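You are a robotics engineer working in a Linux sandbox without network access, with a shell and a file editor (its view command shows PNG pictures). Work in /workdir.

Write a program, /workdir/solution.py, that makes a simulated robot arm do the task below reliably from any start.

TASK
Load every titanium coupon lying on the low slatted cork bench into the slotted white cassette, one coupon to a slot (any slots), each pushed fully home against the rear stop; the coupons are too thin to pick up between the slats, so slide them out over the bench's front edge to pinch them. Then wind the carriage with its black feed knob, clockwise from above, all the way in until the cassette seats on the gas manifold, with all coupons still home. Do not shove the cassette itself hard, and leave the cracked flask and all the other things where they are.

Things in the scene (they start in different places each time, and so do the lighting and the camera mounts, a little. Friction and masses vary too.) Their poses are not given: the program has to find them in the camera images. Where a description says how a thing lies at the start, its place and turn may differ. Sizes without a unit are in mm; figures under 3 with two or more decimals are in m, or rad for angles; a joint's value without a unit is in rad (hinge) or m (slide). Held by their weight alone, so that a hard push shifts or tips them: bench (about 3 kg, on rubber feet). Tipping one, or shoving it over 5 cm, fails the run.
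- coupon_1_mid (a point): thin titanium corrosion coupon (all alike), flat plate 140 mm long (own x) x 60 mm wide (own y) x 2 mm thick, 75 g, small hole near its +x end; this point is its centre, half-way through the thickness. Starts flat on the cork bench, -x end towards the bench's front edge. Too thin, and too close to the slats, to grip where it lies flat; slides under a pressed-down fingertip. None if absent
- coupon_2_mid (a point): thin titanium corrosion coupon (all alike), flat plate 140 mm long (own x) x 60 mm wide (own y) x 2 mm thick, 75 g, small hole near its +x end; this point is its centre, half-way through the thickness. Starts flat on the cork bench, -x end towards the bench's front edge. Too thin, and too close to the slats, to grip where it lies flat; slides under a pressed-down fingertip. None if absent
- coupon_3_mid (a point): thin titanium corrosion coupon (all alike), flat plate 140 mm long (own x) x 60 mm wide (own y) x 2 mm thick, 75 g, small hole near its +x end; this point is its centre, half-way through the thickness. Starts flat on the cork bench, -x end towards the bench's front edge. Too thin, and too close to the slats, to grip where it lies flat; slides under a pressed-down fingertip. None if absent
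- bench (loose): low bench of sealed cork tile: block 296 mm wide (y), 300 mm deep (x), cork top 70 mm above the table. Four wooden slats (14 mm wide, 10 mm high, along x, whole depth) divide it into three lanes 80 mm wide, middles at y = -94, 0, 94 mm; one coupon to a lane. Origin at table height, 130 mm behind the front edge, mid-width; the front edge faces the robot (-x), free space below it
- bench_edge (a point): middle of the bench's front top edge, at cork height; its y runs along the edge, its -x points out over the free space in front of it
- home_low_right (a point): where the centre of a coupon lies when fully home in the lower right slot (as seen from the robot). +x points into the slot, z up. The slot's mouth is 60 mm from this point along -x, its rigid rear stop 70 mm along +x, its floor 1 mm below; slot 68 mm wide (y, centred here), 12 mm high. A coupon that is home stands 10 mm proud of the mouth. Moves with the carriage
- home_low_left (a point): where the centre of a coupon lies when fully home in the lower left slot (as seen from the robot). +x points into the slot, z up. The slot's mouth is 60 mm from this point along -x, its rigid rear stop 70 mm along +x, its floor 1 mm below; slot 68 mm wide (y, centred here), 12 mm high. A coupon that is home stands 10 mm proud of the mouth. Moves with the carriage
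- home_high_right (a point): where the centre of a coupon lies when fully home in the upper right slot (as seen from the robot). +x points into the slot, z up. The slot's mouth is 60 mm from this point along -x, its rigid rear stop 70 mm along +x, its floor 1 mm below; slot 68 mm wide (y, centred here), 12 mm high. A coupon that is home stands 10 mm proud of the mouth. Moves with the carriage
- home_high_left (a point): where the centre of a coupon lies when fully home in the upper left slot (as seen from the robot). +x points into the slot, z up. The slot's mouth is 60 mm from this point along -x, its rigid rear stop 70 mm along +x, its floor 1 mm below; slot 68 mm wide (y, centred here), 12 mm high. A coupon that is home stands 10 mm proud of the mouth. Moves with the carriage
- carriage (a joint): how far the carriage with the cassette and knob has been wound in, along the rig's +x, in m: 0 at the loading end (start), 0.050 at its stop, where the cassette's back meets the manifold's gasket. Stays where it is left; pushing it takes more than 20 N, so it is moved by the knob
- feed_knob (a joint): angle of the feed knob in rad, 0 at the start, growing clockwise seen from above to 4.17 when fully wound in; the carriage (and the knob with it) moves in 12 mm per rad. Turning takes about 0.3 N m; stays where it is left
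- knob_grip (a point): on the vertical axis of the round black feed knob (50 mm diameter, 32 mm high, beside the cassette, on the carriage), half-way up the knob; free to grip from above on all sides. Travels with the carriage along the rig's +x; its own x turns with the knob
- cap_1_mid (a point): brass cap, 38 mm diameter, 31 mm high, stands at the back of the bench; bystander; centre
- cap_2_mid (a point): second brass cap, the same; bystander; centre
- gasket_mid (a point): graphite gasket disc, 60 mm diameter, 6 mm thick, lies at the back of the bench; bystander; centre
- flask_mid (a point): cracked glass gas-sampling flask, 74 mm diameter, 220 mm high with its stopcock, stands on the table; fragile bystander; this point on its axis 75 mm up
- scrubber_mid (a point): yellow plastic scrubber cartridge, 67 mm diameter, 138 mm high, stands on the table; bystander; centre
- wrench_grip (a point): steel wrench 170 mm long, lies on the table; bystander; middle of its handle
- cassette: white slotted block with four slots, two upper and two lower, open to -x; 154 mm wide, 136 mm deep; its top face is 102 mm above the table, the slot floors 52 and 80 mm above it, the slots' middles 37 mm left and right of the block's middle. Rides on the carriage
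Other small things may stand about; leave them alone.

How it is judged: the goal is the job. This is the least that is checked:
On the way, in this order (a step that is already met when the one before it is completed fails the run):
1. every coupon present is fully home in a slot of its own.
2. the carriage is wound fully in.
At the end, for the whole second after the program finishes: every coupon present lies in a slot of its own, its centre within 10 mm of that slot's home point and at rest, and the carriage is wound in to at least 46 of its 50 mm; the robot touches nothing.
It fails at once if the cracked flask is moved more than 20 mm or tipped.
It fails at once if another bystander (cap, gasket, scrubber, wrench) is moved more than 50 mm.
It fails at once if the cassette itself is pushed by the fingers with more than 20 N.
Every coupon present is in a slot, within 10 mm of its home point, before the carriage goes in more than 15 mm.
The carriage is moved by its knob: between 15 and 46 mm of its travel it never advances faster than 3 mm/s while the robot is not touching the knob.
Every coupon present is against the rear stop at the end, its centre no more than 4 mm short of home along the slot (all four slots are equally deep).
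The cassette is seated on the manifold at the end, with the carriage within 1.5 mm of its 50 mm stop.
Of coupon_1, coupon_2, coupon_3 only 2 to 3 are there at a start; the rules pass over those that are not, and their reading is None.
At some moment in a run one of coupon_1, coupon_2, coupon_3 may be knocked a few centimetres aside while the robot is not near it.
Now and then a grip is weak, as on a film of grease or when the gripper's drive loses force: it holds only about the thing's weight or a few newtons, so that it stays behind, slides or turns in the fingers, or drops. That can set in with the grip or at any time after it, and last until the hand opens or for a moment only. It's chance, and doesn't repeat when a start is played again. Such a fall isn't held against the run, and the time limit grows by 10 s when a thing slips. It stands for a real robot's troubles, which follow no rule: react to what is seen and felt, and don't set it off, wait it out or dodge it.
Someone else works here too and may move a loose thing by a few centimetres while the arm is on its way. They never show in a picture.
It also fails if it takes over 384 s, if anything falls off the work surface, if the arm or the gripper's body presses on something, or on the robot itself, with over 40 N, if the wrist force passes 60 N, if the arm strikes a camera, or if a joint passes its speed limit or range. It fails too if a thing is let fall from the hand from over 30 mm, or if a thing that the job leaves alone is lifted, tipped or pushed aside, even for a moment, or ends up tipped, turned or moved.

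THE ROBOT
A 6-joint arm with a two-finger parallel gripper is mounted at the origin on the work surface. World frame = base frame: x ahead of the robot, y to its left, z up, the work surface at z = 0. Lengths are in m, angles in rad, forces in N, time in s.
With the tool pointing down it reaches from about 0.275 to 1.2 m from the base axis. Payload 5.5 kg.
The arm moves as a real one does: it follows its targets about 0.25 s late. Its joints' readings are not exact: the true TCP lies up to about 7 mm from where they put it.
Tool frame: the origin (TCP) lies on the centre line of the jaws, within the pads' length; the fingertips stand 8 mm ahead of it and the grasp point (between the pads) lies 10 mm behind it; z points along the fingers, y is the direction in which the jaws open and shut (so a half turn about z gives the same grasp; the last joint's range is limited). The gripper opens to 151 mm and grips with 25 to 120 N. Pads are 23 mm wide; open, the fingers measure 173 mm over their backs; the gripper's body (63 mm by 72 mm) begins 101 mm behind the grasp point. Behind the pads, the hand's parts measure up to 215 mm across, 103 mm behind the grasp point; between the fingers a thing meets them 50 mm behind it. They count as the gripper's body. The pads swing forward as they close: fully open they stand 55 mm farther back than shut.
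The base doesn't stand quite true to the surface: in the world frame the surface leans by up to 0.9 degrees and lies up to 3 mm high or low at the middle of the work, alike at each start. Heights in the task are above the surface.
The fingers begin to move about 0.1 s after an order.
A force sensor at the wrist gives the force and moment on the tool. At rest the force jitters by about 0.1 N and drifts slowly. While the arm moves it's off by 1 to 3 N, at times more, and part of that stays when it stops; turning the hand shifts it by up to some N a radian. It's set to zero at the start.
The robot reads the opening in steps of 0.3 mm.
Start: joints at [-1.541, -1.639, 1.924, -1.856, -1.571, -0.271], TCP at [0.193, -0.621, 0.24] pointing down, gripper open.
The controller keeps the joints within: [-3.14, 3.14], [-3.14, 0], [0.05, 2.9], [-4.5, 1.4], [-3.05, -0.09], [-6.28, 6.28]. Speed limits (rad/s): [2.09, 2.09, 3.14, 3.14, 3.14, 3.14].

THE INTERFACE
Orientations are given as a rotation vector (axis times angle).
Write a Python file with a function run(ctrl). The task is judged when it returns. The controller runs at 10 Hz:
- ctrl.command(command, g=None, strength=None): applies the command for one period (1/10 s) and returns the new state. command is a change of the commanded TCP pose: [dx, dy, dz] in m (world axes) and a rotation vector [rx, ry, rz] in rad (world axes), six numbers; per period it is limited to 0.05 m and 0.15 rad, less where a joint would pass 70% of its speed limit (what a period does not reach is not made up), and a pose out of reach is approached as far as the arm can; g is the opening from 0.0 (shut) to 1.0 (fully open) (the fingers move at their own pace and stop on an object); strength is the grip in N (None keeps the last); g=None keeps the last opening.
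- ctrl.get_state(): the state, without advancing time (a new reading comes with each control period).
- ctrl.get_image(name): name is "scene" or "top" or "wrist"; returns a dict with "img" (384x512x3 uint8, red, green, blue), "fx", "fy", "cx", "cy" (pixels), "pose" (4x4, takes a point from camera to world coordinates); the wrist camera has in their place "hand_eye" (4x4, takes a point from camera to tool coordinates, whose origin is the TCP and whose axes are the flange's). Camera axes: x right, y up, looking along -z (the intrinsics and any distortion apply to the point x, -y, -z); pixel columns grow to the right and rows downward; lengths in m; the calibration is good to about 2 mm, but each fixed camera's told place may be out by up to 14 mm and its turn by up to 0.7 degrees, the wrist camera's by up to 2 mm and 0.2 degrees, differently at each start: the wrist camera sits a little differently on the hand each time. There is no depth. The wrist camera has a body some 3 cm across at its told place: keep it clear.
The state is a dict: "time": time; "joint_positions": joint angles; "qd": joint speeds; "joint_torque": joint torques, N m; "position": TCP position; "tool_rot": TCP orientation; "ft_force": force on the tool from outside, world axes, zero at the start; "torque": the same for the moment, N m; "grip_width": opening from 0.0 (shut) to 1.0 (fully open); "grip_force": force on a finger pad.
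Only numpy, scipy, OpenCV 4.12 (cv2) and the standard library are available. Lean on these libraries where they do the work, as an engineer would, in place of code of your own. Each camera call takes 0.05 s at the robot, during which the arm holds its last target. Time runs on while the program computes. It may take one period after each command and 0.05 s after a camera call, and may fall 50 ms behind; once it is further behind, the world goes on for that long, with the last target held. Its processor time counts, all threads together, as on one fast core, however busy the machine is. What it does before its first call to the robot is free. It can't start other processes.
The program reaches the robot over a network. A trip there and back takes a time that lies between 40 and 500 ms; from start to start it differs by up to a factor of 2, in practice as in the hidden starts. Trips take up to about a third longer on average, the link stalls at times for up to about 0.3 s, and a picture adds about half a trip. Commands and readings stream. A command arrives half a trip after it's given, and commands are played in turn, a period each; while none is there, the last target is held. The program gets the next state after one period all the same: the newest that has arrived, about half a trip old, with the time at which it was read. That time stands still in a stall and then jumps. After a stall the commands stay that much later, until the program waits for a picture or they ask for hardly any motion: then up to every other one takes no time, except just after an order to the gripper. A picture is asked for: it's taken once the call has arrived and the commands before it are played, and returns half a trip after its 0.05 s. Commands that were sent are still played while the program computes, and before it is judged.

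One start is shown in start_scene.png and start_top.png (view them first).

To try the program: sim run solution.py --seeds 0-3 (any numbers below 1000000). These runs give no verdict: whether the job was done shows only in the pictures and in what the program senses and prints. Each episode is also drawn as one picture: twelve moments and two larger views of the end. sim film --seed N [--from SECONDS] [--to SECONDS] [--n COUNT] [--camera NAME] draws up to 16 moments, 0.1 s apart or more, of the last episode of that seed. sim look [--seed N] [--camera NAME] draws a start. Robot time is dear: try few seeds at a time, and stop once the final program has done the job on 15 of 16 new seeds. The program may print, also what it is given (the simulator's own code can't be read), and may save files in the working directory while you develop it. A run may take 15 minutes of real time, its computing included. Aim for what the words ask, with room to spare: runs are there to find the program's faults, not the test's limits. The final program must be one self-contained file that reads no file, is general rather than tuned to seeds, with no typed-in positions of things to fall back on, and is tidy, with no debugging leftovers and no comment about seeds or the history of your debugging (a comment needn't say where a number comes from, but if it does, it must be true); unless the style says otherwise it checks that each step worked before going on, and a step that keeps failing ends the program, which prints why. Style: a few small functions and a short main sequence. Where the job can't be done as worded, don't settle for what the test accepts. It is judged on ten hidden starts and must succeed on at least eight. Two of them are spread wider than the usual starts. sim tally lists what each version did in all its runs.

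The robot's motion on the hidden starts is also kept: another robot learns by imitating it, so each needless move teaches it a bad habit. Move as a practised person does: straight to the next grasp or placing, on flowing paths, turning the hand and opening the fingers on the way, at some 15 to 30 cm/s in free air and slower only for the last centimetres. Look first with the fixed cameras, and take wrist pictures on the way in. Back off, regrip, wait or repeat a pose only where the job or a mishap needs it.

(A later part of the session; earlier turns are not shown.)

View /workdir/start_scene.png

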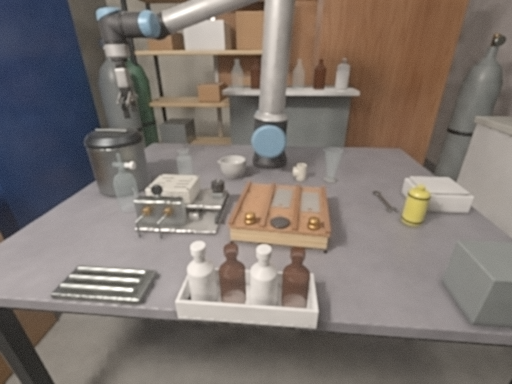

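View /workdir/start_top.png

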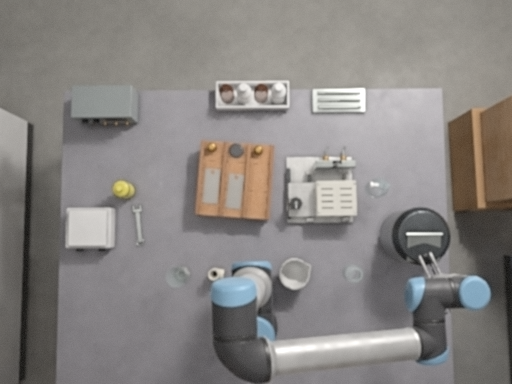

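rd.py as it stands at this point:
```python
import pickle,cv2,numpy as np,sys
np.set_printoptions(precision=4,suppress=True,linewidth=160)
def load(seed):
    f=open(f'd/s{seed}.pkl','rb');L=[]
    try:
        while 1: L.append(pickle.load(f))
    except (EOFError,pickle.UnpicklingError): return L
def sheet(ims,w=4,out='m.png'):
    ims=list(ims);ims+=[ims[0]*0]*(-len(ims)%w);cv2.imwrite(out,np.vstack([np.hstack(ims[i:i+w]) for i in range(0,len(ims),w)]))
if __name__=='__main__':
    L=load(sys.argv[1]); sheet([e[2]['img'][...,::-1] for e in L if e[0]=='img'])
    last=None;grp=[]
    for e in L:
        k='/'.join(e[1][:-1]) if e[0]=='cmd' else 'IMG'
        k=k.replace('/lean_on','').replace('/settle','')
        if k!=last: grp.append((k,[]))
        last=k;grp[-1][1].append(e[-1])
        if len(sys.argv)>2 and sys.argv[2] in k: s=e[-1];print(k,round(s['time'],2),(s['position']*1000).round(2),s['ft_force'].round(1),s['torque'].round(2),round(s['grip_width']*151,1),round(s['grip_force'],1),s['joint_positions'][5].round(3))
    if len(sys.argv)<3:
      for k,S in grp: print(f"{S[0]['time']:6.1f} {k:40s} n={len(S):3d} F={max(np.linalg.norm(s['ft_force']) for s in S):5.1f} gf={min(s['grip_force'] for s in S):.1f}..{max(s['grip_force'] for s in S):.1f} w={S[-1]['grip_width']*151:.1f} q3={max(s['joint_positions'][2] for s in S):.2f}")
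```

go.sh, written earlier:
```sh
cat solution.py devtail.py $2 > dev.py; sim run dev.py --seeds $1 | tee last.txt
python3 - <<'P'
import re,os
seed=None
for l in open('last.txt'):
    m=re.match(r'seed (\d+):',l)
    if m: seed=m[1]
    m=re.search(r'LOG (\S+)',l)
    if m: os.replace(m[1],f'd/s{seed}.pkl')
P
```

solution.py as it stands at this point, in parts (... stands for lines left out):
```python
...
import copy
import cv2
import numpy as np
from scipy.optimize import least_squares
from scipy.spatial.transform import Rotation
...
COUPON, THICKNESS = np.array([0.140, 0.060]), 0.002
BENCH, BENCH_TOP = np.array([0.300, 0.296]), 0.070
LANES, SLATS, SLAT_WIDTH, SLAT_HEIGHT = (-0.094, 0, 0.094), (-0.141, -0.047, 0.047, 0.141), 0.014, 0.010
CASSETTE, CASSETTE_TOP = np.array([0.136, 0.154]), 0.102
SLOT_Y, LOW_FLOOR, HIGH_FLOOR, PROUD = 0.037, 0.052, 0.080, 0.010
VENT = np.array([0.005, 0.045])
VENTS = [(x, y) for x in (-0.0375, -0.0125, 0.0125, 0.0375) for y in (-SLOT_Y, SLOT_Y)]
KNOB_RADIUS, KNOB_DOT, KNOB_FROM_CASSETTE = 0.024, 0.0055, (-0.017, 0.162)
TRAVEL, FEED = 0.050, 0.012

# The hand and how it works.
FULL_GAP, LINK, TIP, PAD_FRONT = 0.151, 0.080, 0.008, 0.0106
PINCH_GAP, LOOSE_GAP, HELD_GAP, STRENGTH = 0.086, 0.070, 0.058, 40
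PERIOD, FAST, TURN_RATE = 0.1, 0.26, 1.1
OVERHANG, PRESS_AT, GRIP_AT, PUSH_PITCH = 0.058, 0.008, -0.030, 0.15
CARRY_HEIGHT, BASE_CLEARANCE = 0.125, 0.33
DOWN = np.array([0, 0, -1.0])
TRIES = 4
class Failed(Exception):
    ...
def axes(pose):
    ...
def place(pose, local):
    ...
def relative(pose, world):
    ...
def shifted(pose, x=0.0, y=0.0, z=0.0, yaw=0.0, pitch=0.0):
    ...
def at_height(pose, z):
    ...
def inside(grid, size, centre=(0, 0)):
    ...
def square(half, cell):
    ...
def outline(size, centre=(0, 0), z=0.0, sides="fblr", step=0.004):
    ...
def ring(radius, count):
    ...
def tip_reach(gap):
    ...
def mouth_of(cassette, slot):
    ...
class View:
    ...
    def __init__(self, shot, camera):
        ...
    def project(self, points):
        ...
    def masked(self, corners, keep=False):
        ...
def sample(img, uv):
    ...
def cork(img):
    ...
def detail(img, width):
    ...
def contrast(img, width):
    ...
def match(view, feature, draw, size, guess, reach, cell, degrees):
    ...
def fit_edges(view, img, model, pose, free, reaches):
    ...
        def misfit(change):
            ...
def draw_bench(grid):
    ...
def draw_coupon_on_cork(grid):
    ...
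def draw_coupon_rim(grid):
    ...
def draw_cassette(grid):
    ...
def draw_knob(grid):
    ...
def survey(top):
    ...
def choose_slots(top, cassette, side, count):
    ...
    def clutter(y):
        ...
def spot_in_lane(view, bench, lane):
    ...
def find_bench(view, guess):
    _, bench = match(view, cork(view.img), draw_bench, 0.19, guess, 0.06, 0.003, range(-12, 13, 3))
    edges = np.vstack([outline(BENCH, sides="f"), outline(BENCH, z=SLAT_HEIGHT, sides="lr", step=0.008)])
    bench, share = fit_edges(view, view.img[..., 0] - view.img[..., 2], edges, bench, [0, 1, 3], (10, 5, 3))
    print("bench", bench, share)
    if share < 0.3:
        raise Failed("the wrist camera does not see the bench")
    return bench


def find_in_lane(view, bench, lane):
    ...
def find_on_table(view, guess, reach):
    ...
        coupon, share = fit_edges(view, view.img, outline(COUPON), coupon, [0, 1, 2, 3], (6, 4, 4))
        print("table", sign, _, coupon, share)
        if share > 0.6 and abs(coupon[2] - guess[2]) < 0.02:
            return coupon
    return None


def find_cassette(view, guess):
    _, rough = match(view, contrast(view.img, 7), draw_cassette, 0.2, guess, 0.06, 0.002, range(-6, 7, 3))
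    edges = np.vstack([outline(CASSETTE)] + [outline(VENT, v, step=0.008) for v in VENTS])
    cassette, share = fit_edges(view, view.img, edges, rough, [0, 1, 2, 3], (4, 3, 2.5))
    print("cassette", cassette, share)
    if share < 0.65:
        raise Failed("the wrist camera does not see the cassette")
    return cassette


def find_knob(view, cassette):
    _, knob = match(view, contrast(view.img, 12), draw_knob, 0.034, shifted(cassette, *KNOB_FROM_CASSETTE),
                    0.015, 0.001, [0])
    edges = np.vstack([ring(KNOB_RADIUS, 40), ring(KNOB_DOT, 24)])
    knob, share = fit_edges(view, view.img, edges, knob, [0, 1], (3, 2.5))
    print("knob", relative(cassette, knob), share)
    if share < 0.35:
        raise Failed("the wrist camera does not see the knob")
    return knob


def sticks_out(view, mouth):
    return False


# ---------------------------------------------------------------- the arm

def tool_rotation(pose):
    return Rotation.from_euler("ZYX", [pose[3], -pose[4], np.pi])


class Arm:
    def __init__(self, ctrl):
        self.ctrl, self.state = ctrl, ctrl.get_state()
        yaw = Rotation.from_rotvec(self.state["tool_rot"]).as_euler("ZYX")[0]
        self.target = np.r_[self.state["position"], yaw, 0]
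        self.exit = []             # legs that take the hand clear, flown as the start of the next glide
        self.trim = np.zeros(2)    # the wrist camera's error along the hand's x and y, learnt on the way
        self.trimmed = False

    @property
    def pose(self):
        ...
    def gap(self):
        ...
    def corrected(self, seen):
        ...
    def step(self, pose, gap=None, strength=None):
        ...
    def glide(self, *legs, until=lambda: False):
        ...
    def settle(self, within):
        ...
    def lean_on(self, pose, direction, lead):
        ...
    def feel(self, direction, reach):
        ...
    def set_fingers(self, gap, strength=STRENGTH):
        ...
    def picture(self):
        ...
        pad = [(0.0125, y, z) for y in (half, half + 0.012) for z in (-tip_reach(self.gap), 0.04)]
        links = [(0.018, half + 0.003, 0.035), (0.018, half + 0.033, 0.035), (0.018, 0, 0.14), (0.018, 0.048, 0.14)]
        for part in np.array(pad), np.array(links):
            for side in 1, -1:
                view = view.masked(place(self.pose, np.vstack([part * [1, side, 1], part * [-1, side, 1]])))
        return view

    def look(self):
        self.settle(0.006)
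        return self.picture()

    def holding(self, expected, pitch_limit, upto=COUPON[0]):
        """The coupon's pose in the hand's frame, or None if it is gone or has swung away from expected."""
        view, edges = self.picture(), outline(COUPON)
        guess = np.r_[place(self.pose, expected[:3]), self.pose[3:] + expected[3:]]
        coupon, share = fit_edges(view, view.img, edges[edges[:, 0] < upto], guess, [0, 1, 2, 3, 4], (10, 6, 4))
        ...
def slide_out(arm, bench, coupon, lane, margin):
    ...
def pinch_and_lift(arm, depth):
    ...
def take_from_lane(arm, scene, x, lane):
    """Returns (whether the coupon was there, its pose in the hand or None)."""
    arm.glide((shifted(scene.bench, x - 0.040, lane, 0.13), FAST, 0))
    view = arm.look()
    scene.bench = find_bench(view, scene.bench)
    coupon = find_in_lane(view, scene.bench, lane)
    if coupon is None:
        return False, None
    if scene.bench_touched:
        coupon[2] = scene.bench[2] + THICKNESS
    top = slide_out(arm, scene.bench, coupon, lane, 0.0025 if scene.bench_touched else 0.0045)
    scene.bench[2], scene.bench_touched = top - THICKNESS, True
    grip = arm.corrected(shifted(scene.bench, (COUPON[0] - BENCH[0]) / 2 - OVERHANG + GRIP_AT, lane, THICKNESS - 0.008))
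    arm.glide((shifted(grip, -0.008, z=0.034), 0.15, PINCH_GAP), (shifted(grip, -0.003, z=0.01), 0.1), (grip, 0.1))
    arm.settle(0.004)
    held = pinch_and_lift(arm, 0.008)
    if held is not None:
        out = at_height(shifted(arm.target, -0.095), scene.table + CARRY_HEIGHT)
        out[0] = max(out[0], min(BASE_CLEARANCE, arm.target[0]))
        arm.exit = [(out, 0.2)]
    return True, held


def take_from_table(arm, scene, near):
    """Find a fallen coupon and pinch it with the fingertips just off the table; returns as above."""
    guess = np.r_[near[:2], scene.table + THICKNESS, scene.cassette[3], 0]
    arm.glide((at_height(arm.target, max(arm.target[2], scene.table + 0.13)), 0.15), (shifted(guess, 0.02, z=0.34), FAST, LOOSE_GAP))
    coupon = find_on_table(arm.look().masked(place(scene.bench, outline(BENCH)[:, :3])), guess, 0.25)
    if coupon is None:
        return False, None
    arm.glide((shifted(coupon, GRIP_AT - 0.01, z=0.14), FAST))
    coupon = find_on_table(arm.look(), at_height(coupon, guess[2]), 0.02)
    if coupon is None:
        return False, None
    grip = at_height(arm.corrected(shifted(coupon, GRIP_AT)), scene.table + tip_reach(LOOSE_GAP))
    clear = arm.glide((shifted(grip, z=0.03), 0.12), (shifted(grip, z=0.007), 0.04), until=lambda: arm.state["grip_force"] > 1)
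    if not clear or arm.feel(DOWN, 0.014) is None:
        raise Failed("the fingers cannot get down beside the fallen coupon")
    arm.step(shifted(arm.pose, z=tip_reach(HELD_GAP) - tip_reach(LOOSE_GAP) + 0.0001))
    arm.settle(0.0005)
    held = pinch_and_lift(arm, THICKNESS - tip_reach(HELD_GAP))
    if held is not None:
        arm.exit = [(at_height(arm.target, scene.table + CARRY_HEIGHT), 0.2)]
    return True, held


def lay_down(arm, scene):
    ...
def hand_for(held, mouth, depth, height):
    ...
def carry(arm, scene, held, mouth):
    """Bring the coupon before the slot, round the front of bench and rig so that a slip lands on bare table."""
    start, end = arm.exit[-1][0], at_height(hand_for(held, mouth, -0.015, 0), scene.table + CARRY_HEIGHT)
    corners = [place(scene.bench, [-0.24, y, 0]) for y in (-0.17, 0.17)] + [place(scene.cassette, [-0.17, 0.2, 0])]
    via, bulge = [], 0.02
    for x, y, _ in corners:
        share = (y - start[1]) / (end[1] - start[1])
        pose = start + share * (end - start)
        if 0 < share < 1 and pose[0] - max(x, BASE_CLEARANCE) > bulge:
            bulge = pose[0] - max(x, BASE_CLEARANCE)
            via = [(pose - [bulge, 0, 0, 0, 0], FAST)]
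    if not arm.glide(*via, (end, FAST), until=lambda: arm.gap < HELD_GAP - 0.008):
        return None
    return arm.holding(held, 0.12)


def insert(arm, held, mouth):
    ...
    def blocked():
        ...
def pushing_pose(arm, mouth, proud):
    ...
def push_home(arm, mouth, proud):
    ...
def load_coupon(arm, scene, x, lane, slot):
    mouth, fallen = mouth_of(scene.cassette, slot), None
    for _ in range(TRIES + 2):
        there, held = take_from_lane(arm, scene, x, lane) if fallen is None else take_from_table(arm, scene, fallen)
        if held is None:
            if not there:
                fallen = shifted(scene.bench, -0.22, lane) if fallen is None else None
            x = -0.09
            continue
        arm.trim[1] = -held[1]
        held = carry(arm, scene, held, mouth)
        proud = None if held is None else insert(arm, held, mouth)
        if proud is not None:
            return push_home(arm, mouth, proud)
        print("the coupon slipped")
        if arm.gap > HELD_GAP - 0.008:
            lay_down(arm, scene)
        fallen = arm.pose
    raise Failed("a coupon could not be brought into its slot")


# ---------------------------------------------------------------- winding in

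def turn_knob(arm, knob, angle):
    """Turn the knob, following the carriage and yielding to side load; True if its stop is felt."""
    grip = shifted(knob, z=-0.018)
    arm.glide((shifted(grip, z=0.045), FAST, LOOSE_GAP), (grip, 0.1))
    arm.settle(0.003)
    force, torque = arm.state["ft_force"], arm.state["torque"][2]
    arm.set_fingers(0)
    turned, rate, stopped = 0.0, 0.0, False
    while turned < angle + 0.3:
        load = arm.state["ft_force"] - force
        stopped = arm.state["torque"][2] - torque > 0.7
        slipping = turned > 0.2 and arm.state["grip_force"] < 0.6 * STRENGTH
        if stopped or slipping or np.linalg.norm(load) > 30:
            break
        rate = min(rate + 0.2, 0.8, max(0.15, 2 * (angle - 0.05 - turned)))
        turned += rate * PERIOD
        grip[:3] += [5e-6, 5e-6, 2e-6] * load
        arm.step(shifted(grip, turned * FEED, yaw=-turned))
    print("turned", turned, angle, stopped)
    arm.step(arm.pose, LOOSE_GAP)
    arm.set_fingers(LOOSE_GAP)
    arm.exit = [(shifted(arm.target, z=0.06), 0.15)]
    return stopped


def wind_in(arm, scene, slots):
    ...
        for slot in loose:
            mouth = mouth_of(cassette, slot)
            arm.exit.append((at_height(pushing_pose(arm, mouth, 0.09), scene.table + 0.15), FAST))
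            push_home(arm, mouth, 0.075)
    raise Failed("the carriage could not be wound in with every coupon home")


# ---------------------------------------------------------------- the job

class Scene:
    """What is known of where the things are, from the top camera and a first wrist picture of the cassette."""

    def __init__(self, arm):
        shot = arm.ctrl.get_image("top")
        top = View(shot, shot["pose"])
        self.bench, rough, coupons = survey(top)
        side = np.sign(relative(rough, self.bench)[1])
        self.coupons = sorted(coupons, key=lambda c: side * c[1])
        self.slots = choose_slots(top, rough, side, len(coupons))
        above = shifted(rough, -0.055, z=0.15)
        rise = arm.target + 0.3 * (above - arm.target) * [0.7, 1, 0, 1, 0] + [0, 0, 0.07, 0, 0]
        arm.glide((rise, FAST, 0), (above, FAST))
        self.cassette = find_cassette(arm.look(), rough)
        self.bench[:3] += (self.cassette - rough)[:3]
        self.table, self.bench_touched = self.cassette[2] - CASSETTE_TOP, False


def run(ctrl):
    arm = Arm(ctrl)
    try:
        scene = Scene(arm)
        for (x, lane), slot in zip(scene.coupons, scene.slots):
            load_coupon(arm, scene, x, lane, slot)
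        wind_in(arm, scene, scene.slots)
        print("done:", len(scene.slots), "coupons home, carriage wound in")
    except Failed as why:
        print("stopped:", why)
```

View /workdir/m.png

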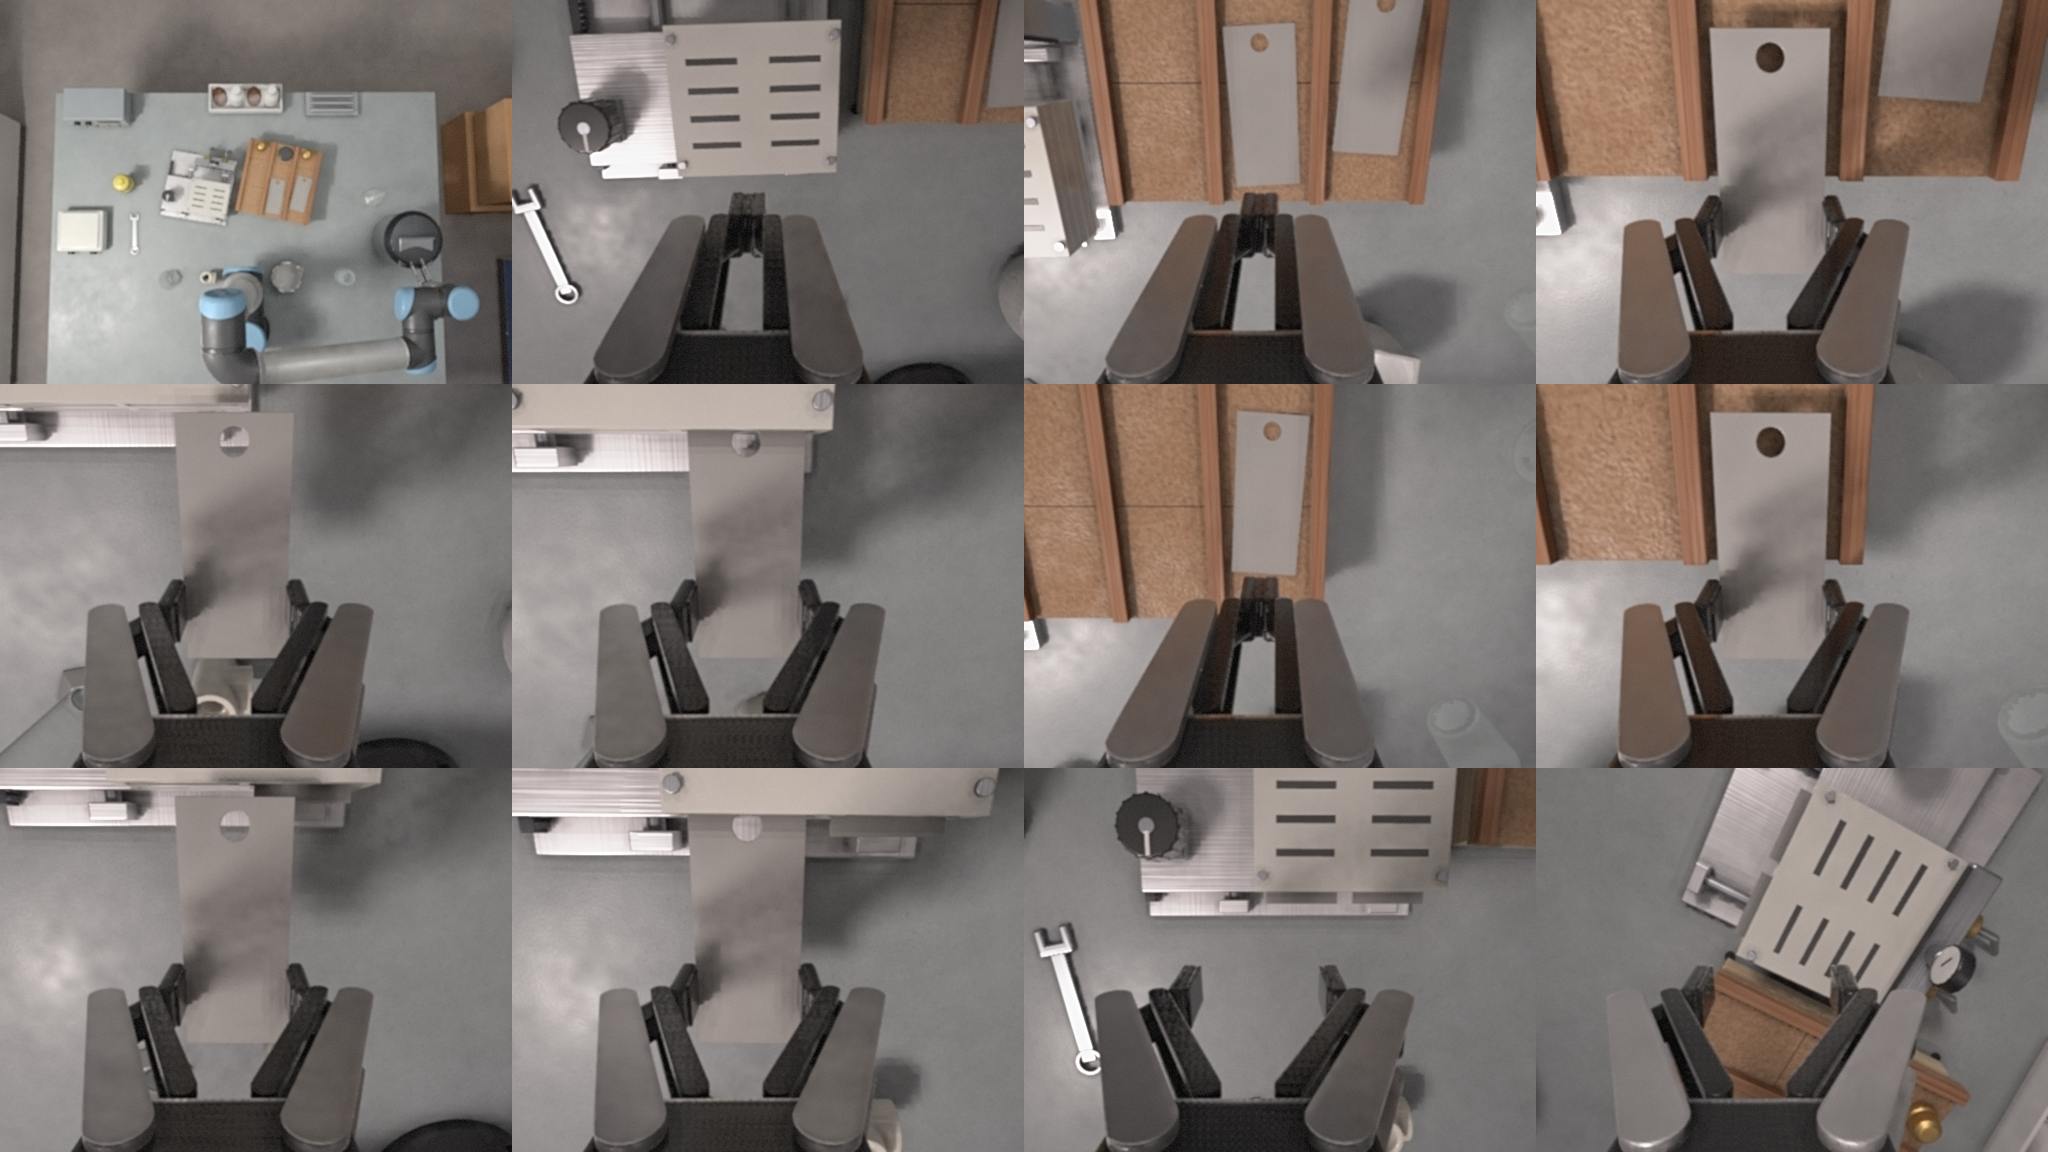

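```bash
cd /workdir; python3 rd.py 1 turn_knob | sed -n 16,52p;python3 rd.py 1 turn_knob | sed -n 70,100p;  python3 rd.py 0 turn_knob | sed -n 18,100p | awk 'NR%3==0 || NR>70'
```

```text
wind_in/turn_knob 51.35 [478.52 -15.4   92.75] [0.3 0.7 0.3] [ 0.03 -0.02  0.01] 70.1 0.0 -0.771
wind_in/turn_knob 51.47 [478.58 -15.2   90.38] [0. 1. 0.] [ 0.02 -0.02  0.02] 70.1 0.0 -0.771
wind_in/turn_knob/set_fingers 51.56 [478.64 -15.15  89.54] [ 0.   0.5 -0.2] [ 0.02 -0.02  0.01] 70.1 0.0 -0.77
wind_in/turn_knob/set_fingers 51.66 [478.65 -15.13  89.05] [0.1 0.7 0. ] [ 0.01 -0.02  0.01] 70.1 0.0 -0.77
wind_in/turn_knob/set_fingers 51.76 [478.68 -15.1   88.86] [0.1 0.9 0. ] [ 0.02 -0.03  0.02] 67.3 0.0 -0.77
wind_in/turn_knob/set_fingers 51.85 [478.68 -15.11  88.77] [0.3 0.7 0.1] [ 0.02 -0.02  0.01] 53.1 0.0 -0.77
wind_in/turn_knob/set_fingers 51.97 [478.98 -15.62  89.21] [-4.7 -2.3 10.2] [-1.26  1.82  0.01] 48.3 40.5 -0.77
wind_in/turn_knob 52.04 [479.   -15.62  89.22] [-4.6 -2.3 10.2] [-1.21  1.9   0.01] 48.3 40.5 -0.77
wind_in/turn_knob 52.16 [479.01 -15.63  89.24] [-4.8 -2.1 10.4] [-1.2   1.93  0.02] 48.3 40.5 -0.77
wind_in/turn_knob 52.26 [479.01 -15.62  89.22] [-5.2 -2.4 10.7] [-1.2   2.07  0.16] 48.3 40.5 -0.769
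wind_in/turn_knob 52.35 [479.08 -15.56  89.21] [-4.9 -1.8 10.8] [-1.08  2.06  0.23] 48.3 40.5 -0.761
wind_in/turn_knob 52.46 [479.32 -15.42  89.22] [-5.9 -1.1 11.3] [-0.73  2.09  0.25] 48.3 40.6 -0.737
wind_in/turn_knob 52.56 [479.71 -15.15  89.21] [-4.9 -0.  12.4] [-0.17  2.18  0.25] 48.3 40.6 -0.698
wind_in/turn_knob 52.62 [480.02 -14.98  89.21] [-5.8  0.1 12.4] [0.24 2.27 0.26] 48.3 40.7 -0.667
wind_in/turn_knob 52.62 [480.02 -14.98  89.21] [-5.8  0.1 12.4] [0.24 2.27 0.26] 48.3 40.7 -0.667
wind_in/turn_knob 52.87 [481.73 -13.88  89.18] [-6.4  7.6 14.6] [2.33 2.49 0.29] 48.3 40.8 -0.502
wind_in/turn_knob 52.97 [482.22 -13.54  89.16] [-5.8  8.1 15.2] [2.83 2.48 0.29] 48.3 40.9 -0.454
wind_in/turn_knob 53.07 [482.71 -13.24  89.17] [-6.6  9.5 14.3] [3.4  2.38 0.31] 48.3 40.9 -0.409
wind_in/turn_knob 53.17 [483.33 -12.85  89.14] [-5.3 11.6 15.2] [4.15 2.23 0.31] 48.3 40.9 -0.35
wind_in/turn_knob 53.26 [484.01 -12.43  89.14] [-4.6 12.8 14.7] [4.92 2.01 0.34] 48.3 40.9 -0.287
wind_in/turn_knob 53.34 [484.69 -11.99  89.14] [-4.1 14.7 15.2] [5.62 1.73 0.35] 48.3 40.9 -0.225
wind_in/turn_knob 53.47 [485.82 -11.34  89.17] [-3.4 17.9 13.8] [6.62 1.12 0.39] 48.3 40.9 -0.127
wind_in/turn_knob 53.56 [486.64 -10.84  89.17] [-0.5 20.3 12.1] [7.3  0.54 0.42] 48.3 40.8 -0.054
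wind_in/turn_knob 53.67 [487.62 -10.24  89.16] [ 1.2 22.1 11.2] [ 8.06 -0.25  0.44] 48.3 40.8 0.033
wind_in/turn_knob 53.77 [488.6  -9.7  89.2] [ 2.2 23.9  9. ] [ 8.69 -1.09  0.47] 48.3 40.7 0.115
wind_in/turn_knob 53.78 [488.75  -9.62  89.2 ] [ 2.9 23.8  8.3] [ 8.8  -1.24  0.48] 48.3 40.7 0.128
wind_in/turn_knob 53.97 [490.52  -8.6   89.21] [ 9.1 27.   4.5] [ 9.77 -3.03  0.55] 48.3 40.6 0.277
wind_in/turn_knob 54.05 [491.37  -8.15  89.23] [10.  27.2  2.3] [10.12 -3.9   0.58] 48.3 40.9 0.345
wind_in/turn_knob 54.15 [492.36  -7.61  89.25] [13.5 27.2 -0.5] [10.47 -5.    0.62] 48.3 41.4 0.427
wind_in/turn_knob 54.25 [493.38  -7.08  89.27] [15.6 29.7 -2.8] [10.75 -6.12  0.65] 48.3 41.8 0.509
wind_in/turn_knob 54.36 [494.52  -6.52  89.32] [20.6 28.8 -6.6] [10.95 -7.39  0.7 ] 48.3 42.3 0.597
wind_in/turn_knob/set_fingers 54.46 [495.57  -6.01  89.34] [23.4 29.4 -9.2] [11.06 -8.58  0.73] 48.3 42.8 0.679
wind_in/turn_knob/set_fingers 54.56 [496.65  -5.52  89.36] [ 25.6  28.8 -12.1] [11.1  -9.74  0.76] 48.3 43.3 0.76
wind_in/turn_knob/set_fingers 54.64 [497.52  -5.12  89.37] [ 28.   28.7 -15.4] [ 11.07 -10.73   0.8 ] 48.3 43.7 0.828
wind_in/turn_knob/set_fingers 54.72 [497.78  -4.76  89.3 ] [ 19.3  23.5 -20.8] [ 9.18 -6.73  0.49] 50.8 12.6 0.882
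wind_in/turn_knob/set_fingers 54.87 [494.85  -6.98  89.17] [ 0.3 -0.2 -0. ] [ 0. -0.  0.] 69.8 0.0 0.944
wind_in/turn_knob/glide 58.06 [ 431.24 -128.45  191.62] [-0.1  1.1  0.6] [-0.17  0.43  0.03] 70.1 0.0 -1.183
wind_in/turn_knob/set_fingers 59.87 [495.75  -8.42  89.1 ] [ 0.4  0.9 -0.2] [ 0.02 -0.01  0.02] 70.1 0.0 -0.752
wind_in/turn_knob/set_fingers 59.96 [495.77  -8.38  88.9 ] [ 0.4  0.4 -0.2] [ 0.01 -0.01  0.01] 69.3 0.0 -0.752
wind_in/turn_knob/set_fingers 60.08 [495.76  -8.39  88.78] [ 0.1  0.7 -0.3] [ 0.01 -0.02  0.01] 51.7 0.0 -0.752
wind_in/turn_knob/set_fingers 60.17 [496.12  -8.98  89.29] [-4.7 -3.7  9.9] [-1.53  1.83 -0.  ] 48.3 40.6 -0.752
wind_in/turn_knob 60.27 [496.13  -8.98  89.28] [-4.8 -3.5 10.3] [-1.51  1.85 -0.01] 48.3 40.6 -0.752
wind_in/turn_knob 60.36 [496.14  -8.96  89.29] [-4.8 -3.4 10.5] [-1.49  1.86 -0.01] 48.3 40.6 -0.752
wind_in/turn_knob 60.48 [496.14  -8.96  89.28] [-5.4 -3.8 10.6] [-1.48  2.04  0.17] 48.3 40.6 -0.75
wind_in/turn_knob 60.55 [496.19  -8.92  89.28] [-5.7 -3.2 10.8] [-1.35  2.03  0.24] 48.3 40.6 -0.744
wind_in/turn_knob 60.67 [496.41  -8.74  89.26] [-5.4 -1.1 11.6] [-0.89  2.08  0.24] 48.3 40.7 -0.719
wind_in/turn_knob 60.74 [496.69  -8.55  89.26] [-6.1  0.1 12.8] [-0.41  2.19  0.25] 48.3 40.7 -0.691
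wind_in/turn_knob 60.88 [497.41  -8.03  89.25] [-7.1  2.5 14.1] [0.82 2.44 0.27] 48.3 40.8 -0.617
wind_in/turn_knob 60.94 [497.89  -7.72  89.26] [-6.3  5.2 14. ] [1.56 2.55 0.28] 48.3 40.9 -0.572
wind_in/turn_knob 61.07 [498.84  -7.04  89.24] [-8.1  8.6 15.3] [2.96 2.65 0.3 ] 48.3 41.0 -0.479
wind_in/turn_knob 61.16 [499.59  -6.51  89.24] [-7.  11.6 15.5] [4.03 2.57 0.32] 48.3 41.1 -0.408
wind_in/turn_knob 61.27 [500.5   -5.87  89.21] [-5.4 14.2 16.2] [5.25 2.32 0.35] 48.3 41.1 -0.321
wind_in/turn_knob 61.29 [500.74  -5.73  89.22] [-5.8 14.3 16.1] [5.53 2.24 0.36] 48.3 41.1 -0.301
wind_in/turn_knob 61.47 [502.28  -4.65  89.2 ] [-3.2 18.8 15.2] [7.35 1.38 0.4 ] 48.3 41.1 -0.16
wind_in/turn_knob 61.58 [503.22  -4.04  89.22] [-1.3 21.3 13.5] [8.27 0.71 0.43] 48.3 41.1 -0.078
wind_in/turn_knob 61.66 [503.87  -3.63  89.24] [-0.5 23.1 13. ] [8.88 0.14 0.47] 48.3 41.0 -0.022
wind_in/turn_knob 61.77 [504.83  -3.    89.25] [ 2.8 25.7 10.5] [ 9.74 -0.79  0.52] 48.3 41.0 0.061
wind_in/turn_knob 61.87 [505.64  -2.45  89.24] [ 4.4 27.6  9.3] [10.39 -1.67  0.55] 48.3 40.9 0.131
wind_in/turn_knob 61.92 [506.21  -2.15  89.26] [ 6.  29.6  7.4] [10.77 -2.28  0.57] 48.3 40.8 0.177
wind_in/turn_knob 62.07 [507.6   -1.32  89.3 ] [ 9.9 30.1  3.9] [11.61 -3.88  0.63] 48.3 40.8 0.289
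wind_in/turn_knob 62.17 [508.61  -0.74  89.32] [14.3 32.1  0.8] [12.11 -5.06  0.68] 48.3 41.2 0.37
wind_in/turn_knob/set_fingers 62.26 [509.57  -0.2   89.34] [15.7 32.6 -1.6] [12.5  -6.2   0.72] 48.3 41.7 0.445
wind_in/turn_knob/set_fingers 62.36 [510.61   0.38  89.37] [20.7 33.8 -5.7] [12.84 -7.57  0.76] 48.3 42.2 0.526
wind_in/turn_knob/set_fingers 62.47 [509.22  -0.    88.53] [-1.1  0.9 -2.5] [0.09 0.21 0.01] 57.3 0.2 0.596
wind_in/turn_knob/set_fingers 62.56 [508.73  -1.44  89.12] [ 0.3 -0.2  0.7] [-0.01 -0.03 -0.  ] 69.6 0.0 0.631
wind_in/turn_knob/glide 65.42 [ 446.21 -123.38  191.65] [ 0.6  0.9 -0.1] [-0.17  0.43  0.03] 70.1 0.0 -1.155
wind_in/turn_knob/glide 65.53 [ 446.21 -123.38  191.67] [0.2 0.9 0.1] [-0.2   0.45  0.02] 70.1 0.0 -1.156
wind_in/turn_knob/glide 65.62 [ 446.73 -122.52  191.24] [0.4 0.3 0.6] [-0.22  0.45  0.02] 70.1 0.0 -1.152
wind_in/turn_knob/set_fingers 53.08 [538.31 307.86  91.16] [-0.5  0.   0.1] [ 0.03 -0.    0.  ] 70.1 0.0 0.415
wind_in/turn_knob/set_fingers 53.38 [538.41 307.41  91.3 ] [-9.9 -7.1 16.4] [-3.08  3.58 -0.06] 48.6 38.8 0.415
wind_in/turn_knob 53.68 [538.39 307.41  91.3 ] [-9.  -7.5 14.9] [-3.17  3.27 -0.01] 48.6 38.9 0.416
wind_in/turn_knob 53.99 [539.05 307.25  91.33] [-7.  -6.5 11.5] [-2.76  2.44  0.24] 48.6 39.3 0.475
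wind_in/turn_knob 54.29 [541.27 306.99  91.38] [-2.4 -2.8  7.2] [-1.3   1.1   0.28] 48.3 40.1 0.663
wind_in/turn_knob 54.58 [543.98 306.68  91.4 ] [1.1 0.9 2.1] [ 0.19 -0.36  0.33] 48.3 40.9 0.888
wind_in/turn_knob 54.88 [546.84 306.33  91.45] [ 4.4  3.8 -2.9] [ 1.41 -1.71  0.38] 48.3 41.6 1.118
wind_in/turn_knob 55.19 [550.01 305.95  91.44] [ 8.7  6.9 -6.5] [ 2.31 -3.05  0.41] 48.3 42.3 1.37
wind_in/turn_knob 55.49 [553.06 305.57  91.45] [11.5  7.1 -8.6] [ 2.8  -4.1   0.44] 48.3 42.7 1.608
wind_in/turn_knob 55.78 [556.08 305.17  91.43] [ 13.4   8.  -11.7] [ 2.9  -4.9   0.47] 48.3 43.0 1.839
wind_in/turn_knob 56.08 [559.22 304.69  91.4 ] [ 16.9   6.  -11.8] [ 2.68 -5.49  0.5 ] 48.3 43.2 2.078
wind_in/turn_knob 56.36 [562.11 304.21  91.38] [ 17.8   4.5 -12.2] [ 2.16 -5.82  0.51] 48.3 43.2 2.296
wind_in/turn_knob 56.67 [565.44 303.6   91.34] [ 17.4   2.6 -12. ] [ 1.32 -5.94  0.52] 48.3 43.2 2.548
wind_in/turn_knob 56.94 [568.24 303.02  91.31] [16.1 -0.4 -9.9] [ 0.39 -5.81  0.52] 48.3 43.3 2.759
wind_in/turn_knob 57.28 [571.77 302.2   91.26] [15.4 -5.2 -7.7] [-0.94 -5.33  0.52] 48.3 43.6 3.031
wind_in/turn_knob 57.59 [574.9  301.4   91.21] [12.4 -8.6 -5.9] [-2.3 -4.6  0.5] 48.3 43.8 3.275
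wind_in/turn_knob 57.84 [577.34 300.71  91.13] [ 10.1 -11.4  -2.7] [-3.35 -3.82  0.49] 48.3 44.1 3.474
wind_in/turn_knob 58.17 [580.47 299.81  91.06] [  5.9 -14.1   1.5] [-4.59 -2.54  0.45] 48.3 44.4 3.732
wind_in/turn_knob 58.47 [583.25 298.97  91.02] [  2.9 -15.9   4.9] [-5.52 -1.17  0.42] 48.3 44.8 3.97
wind_in/turn_knob 58.77 [585.9  298.15  90.97] [ -0.7 -17.6   7.7] [-6.04  0.18  0.37] 48.3 45.1 4.201
wind_in/turn_knob 59.08 [587.57 297.65  90.94] [ -2.4 -16.8   8.8] [-5.93  0.95  0.35] 48.3 45.2 4.353
wind_in/turn_knob 59.36 [588.44 297.34  90.95] [ -3.1 -15.2   8.4] [-5.4   1.11  0.34] 48.3 45.2 4.432
wind_in/turn_knob 59.68 [589.   297.12  90.96] [ -2.2 -12.9   7.1] [-4.66  0.95  0.33] 48.3 45.1 4.488
wind_in/turn_knob 59.89 [589.35 296.95  90.96] [ -1.9 -12.6   5.9] [-4.22  0.82  0.33] 48.3 45.0 4.519
wind_in/turn_knob 59.97 [589.47 296.92  90.97] [ -2.1 -12.5   5.9] [-4.05  0.76  0.33] 48.3 45.0 4.53
wind_in/turn_knob 60.05 [589.57 296.89  90.97] [ -1.7 -11.6   5.1] [-3.88  0.72  0.33] 48.3 44.9 4.543
wind_in/turn_knob 60.19 [589.76 296.8   90.97] [ -3.2 -10.8   6.5] [-3.76  1.25  1.36] 48.3 45.0 4.563
wind_in/turn_knob 60.27 [589.79 296.73  90.95] [ -4.  -10.7   7.2] [-4.1   1.51  2.03] 48.3 45.1 4.574
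wind_in/turn_knob/set_fingers 60.39 [589.89 296.42  90.91] [ -5.3 -14.9   7.8] [-5.35  1.97  2.36] 48.3 45.2 4.593
wind_in/turn_knob/set_fingers 60.48 [589.97 296.22  90.9 ] [ -6.4 -15.7   9. ] [-5.74  2.36  2.54] 48.3 45.3 4.605
wind_in/turn_knob/set_fingers 60.56 [589.82 296.74  90.68] [-0.5 -0.7 -0.6] [ 0.07 -0.    0.01] 55.9 0.0 4.615
wind_in/turn_knob/set_fingers 60.68 [589.95 296.95  90.93] [-0.3 -1.3  0.1] [-0.01  0.    0.01] 69.8 0.0 4.624
```

```bash
cd /workdir; python3 - <<'E'
s=open('solution.py').read()
def rep(a,b):
    global s
    assert a in s,a
    s=s.replace(a,b)
def between(a,b,new):
    global s
    i=s.index(a);j=s.index(b,i);s=s[:i]+new+s[j:]
rep("0.008, 0.0106","0.008, 0.0114")
rep("""    if share < 0.3:
        raise Failed("the wrist camera does not see the bench")
    return bench
""","""    return bench if share > 0.3 else None
""")
between("def find_cassette","def find_knob",'''def find_cassette(view, guess, reach):
    _, rough = match(view, contrast(view.img, 7), draw_cassette, 0.2, guess, reach, 0.002, range(-6, 7, 3))
    edges = np.vstack([outline(CASSETTE)] + [outline(VENT, v, step=0.008) for v in VENTS])
    cassette, share = fit_edges(view, view.img, edges, rough, [0, 1, 2, 3], (4, 3, 2.5))
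    print("cassette", cassette, share)
    return cassette if share > 0.7 else None


''')
between("def find_knob","# ---------------------------------------------------------------- the arm",'''def find_knob(view, cassette):
    """The knob's place in the cassette's frame."""
    _, knob = match(view, contrast(view.img, 12), draw_knob, 0.034, shifted(cassette, *KNOB_FROM_CASSETTE),
                    0.015, 0.001, [0])
    edges = np.vstack([ring(KNOB_RADIUS, 40), ring(KNOB_DOT, 24)])
    knob, share = fit_edges(view, view.img, edges, knob, [0, 1], (3, 2.5))
    print("knob", relative(cassette, knob), share)
    if share < 0.3:
        raise Failed("the wrist camera does not see the knob")
    return relative(cassette, knob)


def coupon_end(view, mouth):
    """(Clearness, distance from the mouth) of the likeliest coupon end before a slot."""
    out, across = np.arange(0, 0.08, 0.0005), np.arange(-0.04, 0.04, 0.0005)
    uv = view.project(place(mouth, np.stack(np.meshgrid(-out, across, [THICKNESS], indexing="ij"), -1)[:, :, 0]))
    plan = cv2.GaussianBlur(sample(view.img, uv), (0, 0), 1.5)
    rise, sideways = (g * sample(view.clear, uv)[..., None] for g in np.gradient(plan, axis=(0, 1)))
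    end = np.linalg.norm(rise[:, np.abs(across) < 0.022], axis=-1).mean(1)
    sides = np.linalg.norm(cv2.blur(sideways, (1, 12), anchor=(0, 11)), axis=-1)
    left, right = (sides[:, np.abs(across - y) < 0.005].max(1) for y in (COUPON[1] / 2, -COUPON[1] / 2))
    score = end * left * right * (out > 0.007)
    return score.max(), out[score.argmax()]


''')
rep("""    def look(self):
        self.settle(0.006)
        return self.picture()
""","""    def look(self, pose, gap):
        self.glide((pose, FAST, gap))
        self.settle(0.006)
        return self.picture()

    def search(self, pose, gap, find, name):
        \"\"\"Look from the pose, or failing that from nearby, until find(view) gives something.\"\"\"
        for aside in (0, 0, 0), (0.02, 0.04, 0.03), (0, -0.04, 0.06):
            view = self.look(shifted(pose, *aside), gap)
            found = find(view)
            if found is not None:
                return view, found
        raise Failed(f"the wrist camera does not see the {name}")
""")
rep("""    arm.glide((shifted(scene.bench, x - 0.040, lane, 0.13), FAST, 0))
    view = arm.look()
    scene.bench = find_bench(view, scene.bench)
""","""    view, scene.bench = arm.search(shifted(scene.bench, x - 0.040, lane, 0.13), 0,
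                                   lambda v: find_bench(v, scene.bench), "bench")
""")
rep("0.0025 if scene","0.002 if scene")
rep("""    arm.glide((at_height(arm.target, max(arm.target[2], scene.table + 0.13)), 0.15), (shifted(guess, 0.02, z=0.34), FAST, LOOSE_GAP))
    coupon = find_on_table(arm.look().masked(place(scene.bench, outline(BENCH)[:, :3])), guess, 0.25)
""","""    arm.exit = [(at_height(arm.target, max(arm.target[2], scene.table + CARRY_HEIGHT)), 0.2)]
    view = arm.look(shifted(guess, 0.02, z=0.34), LOOSE_GAP)
    coupon = find_on_table(view.masked(place(scene.bench, outline(BENCH)[:, :3])), guess, 0.25)
""")
rep("""    arm.glide((shifted(coupon, GRIP_AT - 0.01, z=0.14), FAST))
    coupon = find_on_table(arm.look(), at_height(coupon, guess[2]), 0.02)
""","""    coupon = find_on_table(arm.look(shifted(coupon, GRIP_AT - 0.01, z=0.14), LOOSE_GAP), at_height(coupon, guess[2]), 0.02)
""")
rep("""    return arm.holding(held, 0.12)
""","""    seen = arm.holding(held, 0.12)
    return seen if seen is None or abs(seen[4] - held[4]) > 0.04 else (seen + held) / 2
""")
rep("arm.trim[1] = -held[1]","arm.trim[1] = held[0] * held[3] - held[1]")
between("def turn_knob","# ---------------------------------------------------------------- the job",'''def turn_knob(arm, knob, turned):
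    """Turn the knob on from its angle, following the carriage and yielding to side load; True if a stop is felt."""
    grip = shifted(knob, z=-0.018)

    def hand(z=0.0):
        return shifted(grip, turned * FEED, z=z, yaw=-turned)

    arm.glide((hand(0.045), FAST, LOOSE_GAP), (hand(), 0.1))
    arm.settle(0.003)
    force, torque = arm.state["ft_force"], arm.state["torque"][2]
    arm.set_fingers(0)
    rate, stopped, efforts = 0.0, False, []
    while turned < TRAVEL / FEED + 0.35:
        load = arm.state["ft_force"] - force
        efforts.append(arm.state["torque"][2] - torque)
        stopped = efforts[-1] > 1.0
        slipping = len(efforts) > 10 and (arm.state["grip_force"] < 0.6 * STRENGTH or max(efforts[-3:]) < 0.04)
        if stopped or slipping or np.linalg.norm(load) > 35:
            break
        eased = 0.8 * np.interp(np.linalg.norm(load[:2]), (12, 28), (1, 0.2))
        rate = min(rate + 0.2, eased, max(0.15, 2 * (TRAVEL / FEED - 0.05 - turned)))
        turned += rate * PERIOD
        grip[:3] += [8e-6, 8e-6, 2e-6] * load
        arm.step(hand())
    print("turned", turned, stopped)
    arm.set_fingers(LOOSE_GAP)
    arm.exit = [(shifted(arm.target, z=0.06), 0.15)]
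    return stopped


def reseat(arm, view, seen, cassette, slots):
    """Push home again the coupons of any column where the picture shows one standing out."""
    for slot in slots[::-1]:
        _, proud = max(coupon_end(view, mouth_of(seen, other)) for other in slots if other[0] == slot[0])
        print("proud", slot, _, proud)
        if proud > PROUD + 0.003:
            mouth = mouth_of(cassette, slot)
            arm.exit.append((at_height(pushing_pose(arm, mouth, proud + 0.025), cassette[2] + 0.04), FAST, LOOSE_GAP))
            push_home(arm, mouth, proud + 0.010)


def wind_in(arm, cassette, slots):
    """Wind the carriage to its stop, looking before and after that every coupon is home."""
    view, seen = arm.search(shifted(cassette, -0.12, 0.07, 0.085, pitch=PUSH_PITCH), LOOSE_GAP,
                            lambda v: find_cassette(v, cassette, 0.012), "cassette")
    start = arm.corrected(cassette)
    knob, travel = shifted(start, *find_knob(view, seen)), 0.0
    reseat(arm, view, seen, cassette, slots)
    for _ in range(TRIES):
        stopped = turn_knob(arm, knob, travel / FEED)
        guess = shifted(start, relative(knob, arm.pose)[0])
        over = np.r_[place(guess, [-CASSETTE[0] / 2, 0, 0.10]), arm.target[3], 0]
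        view, seen = arm.search(shifted(over, -0.055), LOOSE_GAP, lambda v: find_cassette(v, guess, 0.012), "cassette")
        travel = relative(start, arm.corrected(seen))[0]
        print("travel", travel)
        if stopped and travel > TRAVEL - 0.003:
            return reseat(arm, view, seen, shifted(cassette, TRAVEL), slots)
    raise Failed("the knob does not wind the carriage to its stop")


''')
rep("""        arm.glide((rise, FAST, 0), (above, FAST))
        self.cassette = find_cassette(arm.look(), rough)
""","""        arm.exit = [(rise, FAST, 0)]
        _, self.cassette = arm.search(above, 0, lambda v: find_cassette(v, rough, 0.06), "cassette")
""")
rep("wind_in(arm, scene, scene.slots)","wind_in(arm, scene.cassette, scene.slots)")
open('solution.py','w').write(s)
E
cat > inj1.py <<'E'
# inject: first carry -> drop, third carry -> pivot
_oc=_C.command; _S={'n':0,'k':0,'in':False}
PLAN={1:(10,.075,4),3:(8,.0599,5)}
def _cmd(s,cmd,g=None,strength=None):
    import sys
    fr=sys._getframe(1);n=[]
    while fr: n.append(fr.f_code.co_name);fr=fr.f_back
    inn='carry' in n
    if inn and not _S['in']: _S['n']+=1;_S['k']=0
    _S['in']=inn;_S['k']+=1
    if _S['n'] in PLAN:
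        a,gap,d=PLAN[_S['n']]
        if _S['k']==a: g=gap/.151;print('INJECT',gap)
        if _S['k']==a+d: g=0
    return _oc(s,cmd,g,strength)
_C.command=_cmd
E
bash go.sh 1 inj1.py; python3 rd.py 1 | cut -c1-120
```

View /workdir/m.png

```text
seed 1: ran (22.56 s, 0.47 s of it while the program computed)
  peaks (forces smoothed over 0.04 s; joint_speed as a share of its limit): {'wrist_N': 15.71, 'joint_speed': 0.4}
  printed:
    LOG d/log_2263239.pkl
    spot 0.09651900082826614
    spot 0.8761488199234009
    spot 0.8859831094741821
    cassette [ 0.5543 -0.1556  0.1074  0.3725  0.    ] 0.97265625
    bench [0.5217 0.2705 0.0754 0.0025 0.    ] 0.5657894736842105
    spot 0.8944199085235596
    coupon [ 0.5055  0.2694  0.0789 -0.055   0.    ] [-0.0162 -0.001   0.0035] 0.9831932773109243
    touch 0.0009261095296789756
    held [ 0.0324  0.0009  0.0072 -0.0196  0.0071] 1.0 True
    INJECT 0.075
    the coupon slipped
    stopped: the arm does not reach its target
seed 1 drawn, picture: /workdir/pics/film_12_1.png
1 run
   0.2 IMG                                      n=  1 F=  0.1 gf=0.0..0.0 w=150.9 q3=1.92
   0.6 __init__/search/look/glide/step          n= 25 F=  3.0 gf=0.0..0.0 w=0.0 q3=2.11
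   3.1 __init__/search/look/step                n=  4 F=  2.6 gf=0.0..0.0 w=-0.0 q3=2.11
   3.7 IMG                                      n=  1 F=  1.1 gf=0.0..0.0 w=-0.0 q3=2.11
   3.9 take_from_lane/search/look/glide/step    n= 19 F=  2.8 gf=0.0..0.0 w=0.0 q3=2.18
   5.8 take_from_lane/search/look/step          n=  5 F=  2.1 gf=0.0..0.0 w=-0.0 q3=2.16
   6.5 IMG                                      n=  1 F=  0.7 gf=0.0..0.0 w=0.0 q3=2.14
   6.7 take_from_lane/slide_out/glide/step      n= 11 F=  2.1 gf=0.0..0.0 w=0.0 q3=2.20
   7.8 take_from_lane/slide_out/feel/step       n= 24 F=  4.7 gf=0.0..2.0 w=0.0 q3=2.22
  10.2 take_from_lane/slide_out/step            n= 25 F= 16.5 gf=2.8..7.4 w=0.0 q3=2.38
  12.7 take_from_lane/glide/step                n= 11 F=  9.4 gf=0.0..3.8 w=86.0 q3=2.42
  13.8 take_from_lane/step                      n=  4 F=  1.2 gf=0.0..0.0 w=86.0 q3=2.44
  14.2 take_from_lane/pinch_and_lift/set_fingers/step n=  5 F=  5.6 gf=0.0..41.2 w=57.8 q3=2.45
  14.7 take_from_lane/pinch_and_lift/glide/step n=  5 F=  5.5 gf=41.2..42.3 w=57.8 q3=2.45
  15.2 take_from_lane/pinch_and_lift/step       n=  2 F=  1.7 gf=42.3..42.3 w=57.8 q3=2.43
  15.5 IMG                                      n=  1 F=  1.2 gf=42.3..42.3 w=57.8 q3=2.42
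  15.7 carry/glide/step                         n= 19 F=  3.5 gf=0.0..42.4 w=27.4 q3=2.49
  17.5 take_from_table/look/glide/step          n= 11 F=  3.6 gf=0.0..0.0 w=70.1 q3=2.48
  18.6 take_from_table/look/step                n= 25 F=  2.8 gf=0.0..0.0 w=70.1 q3=2.18
```

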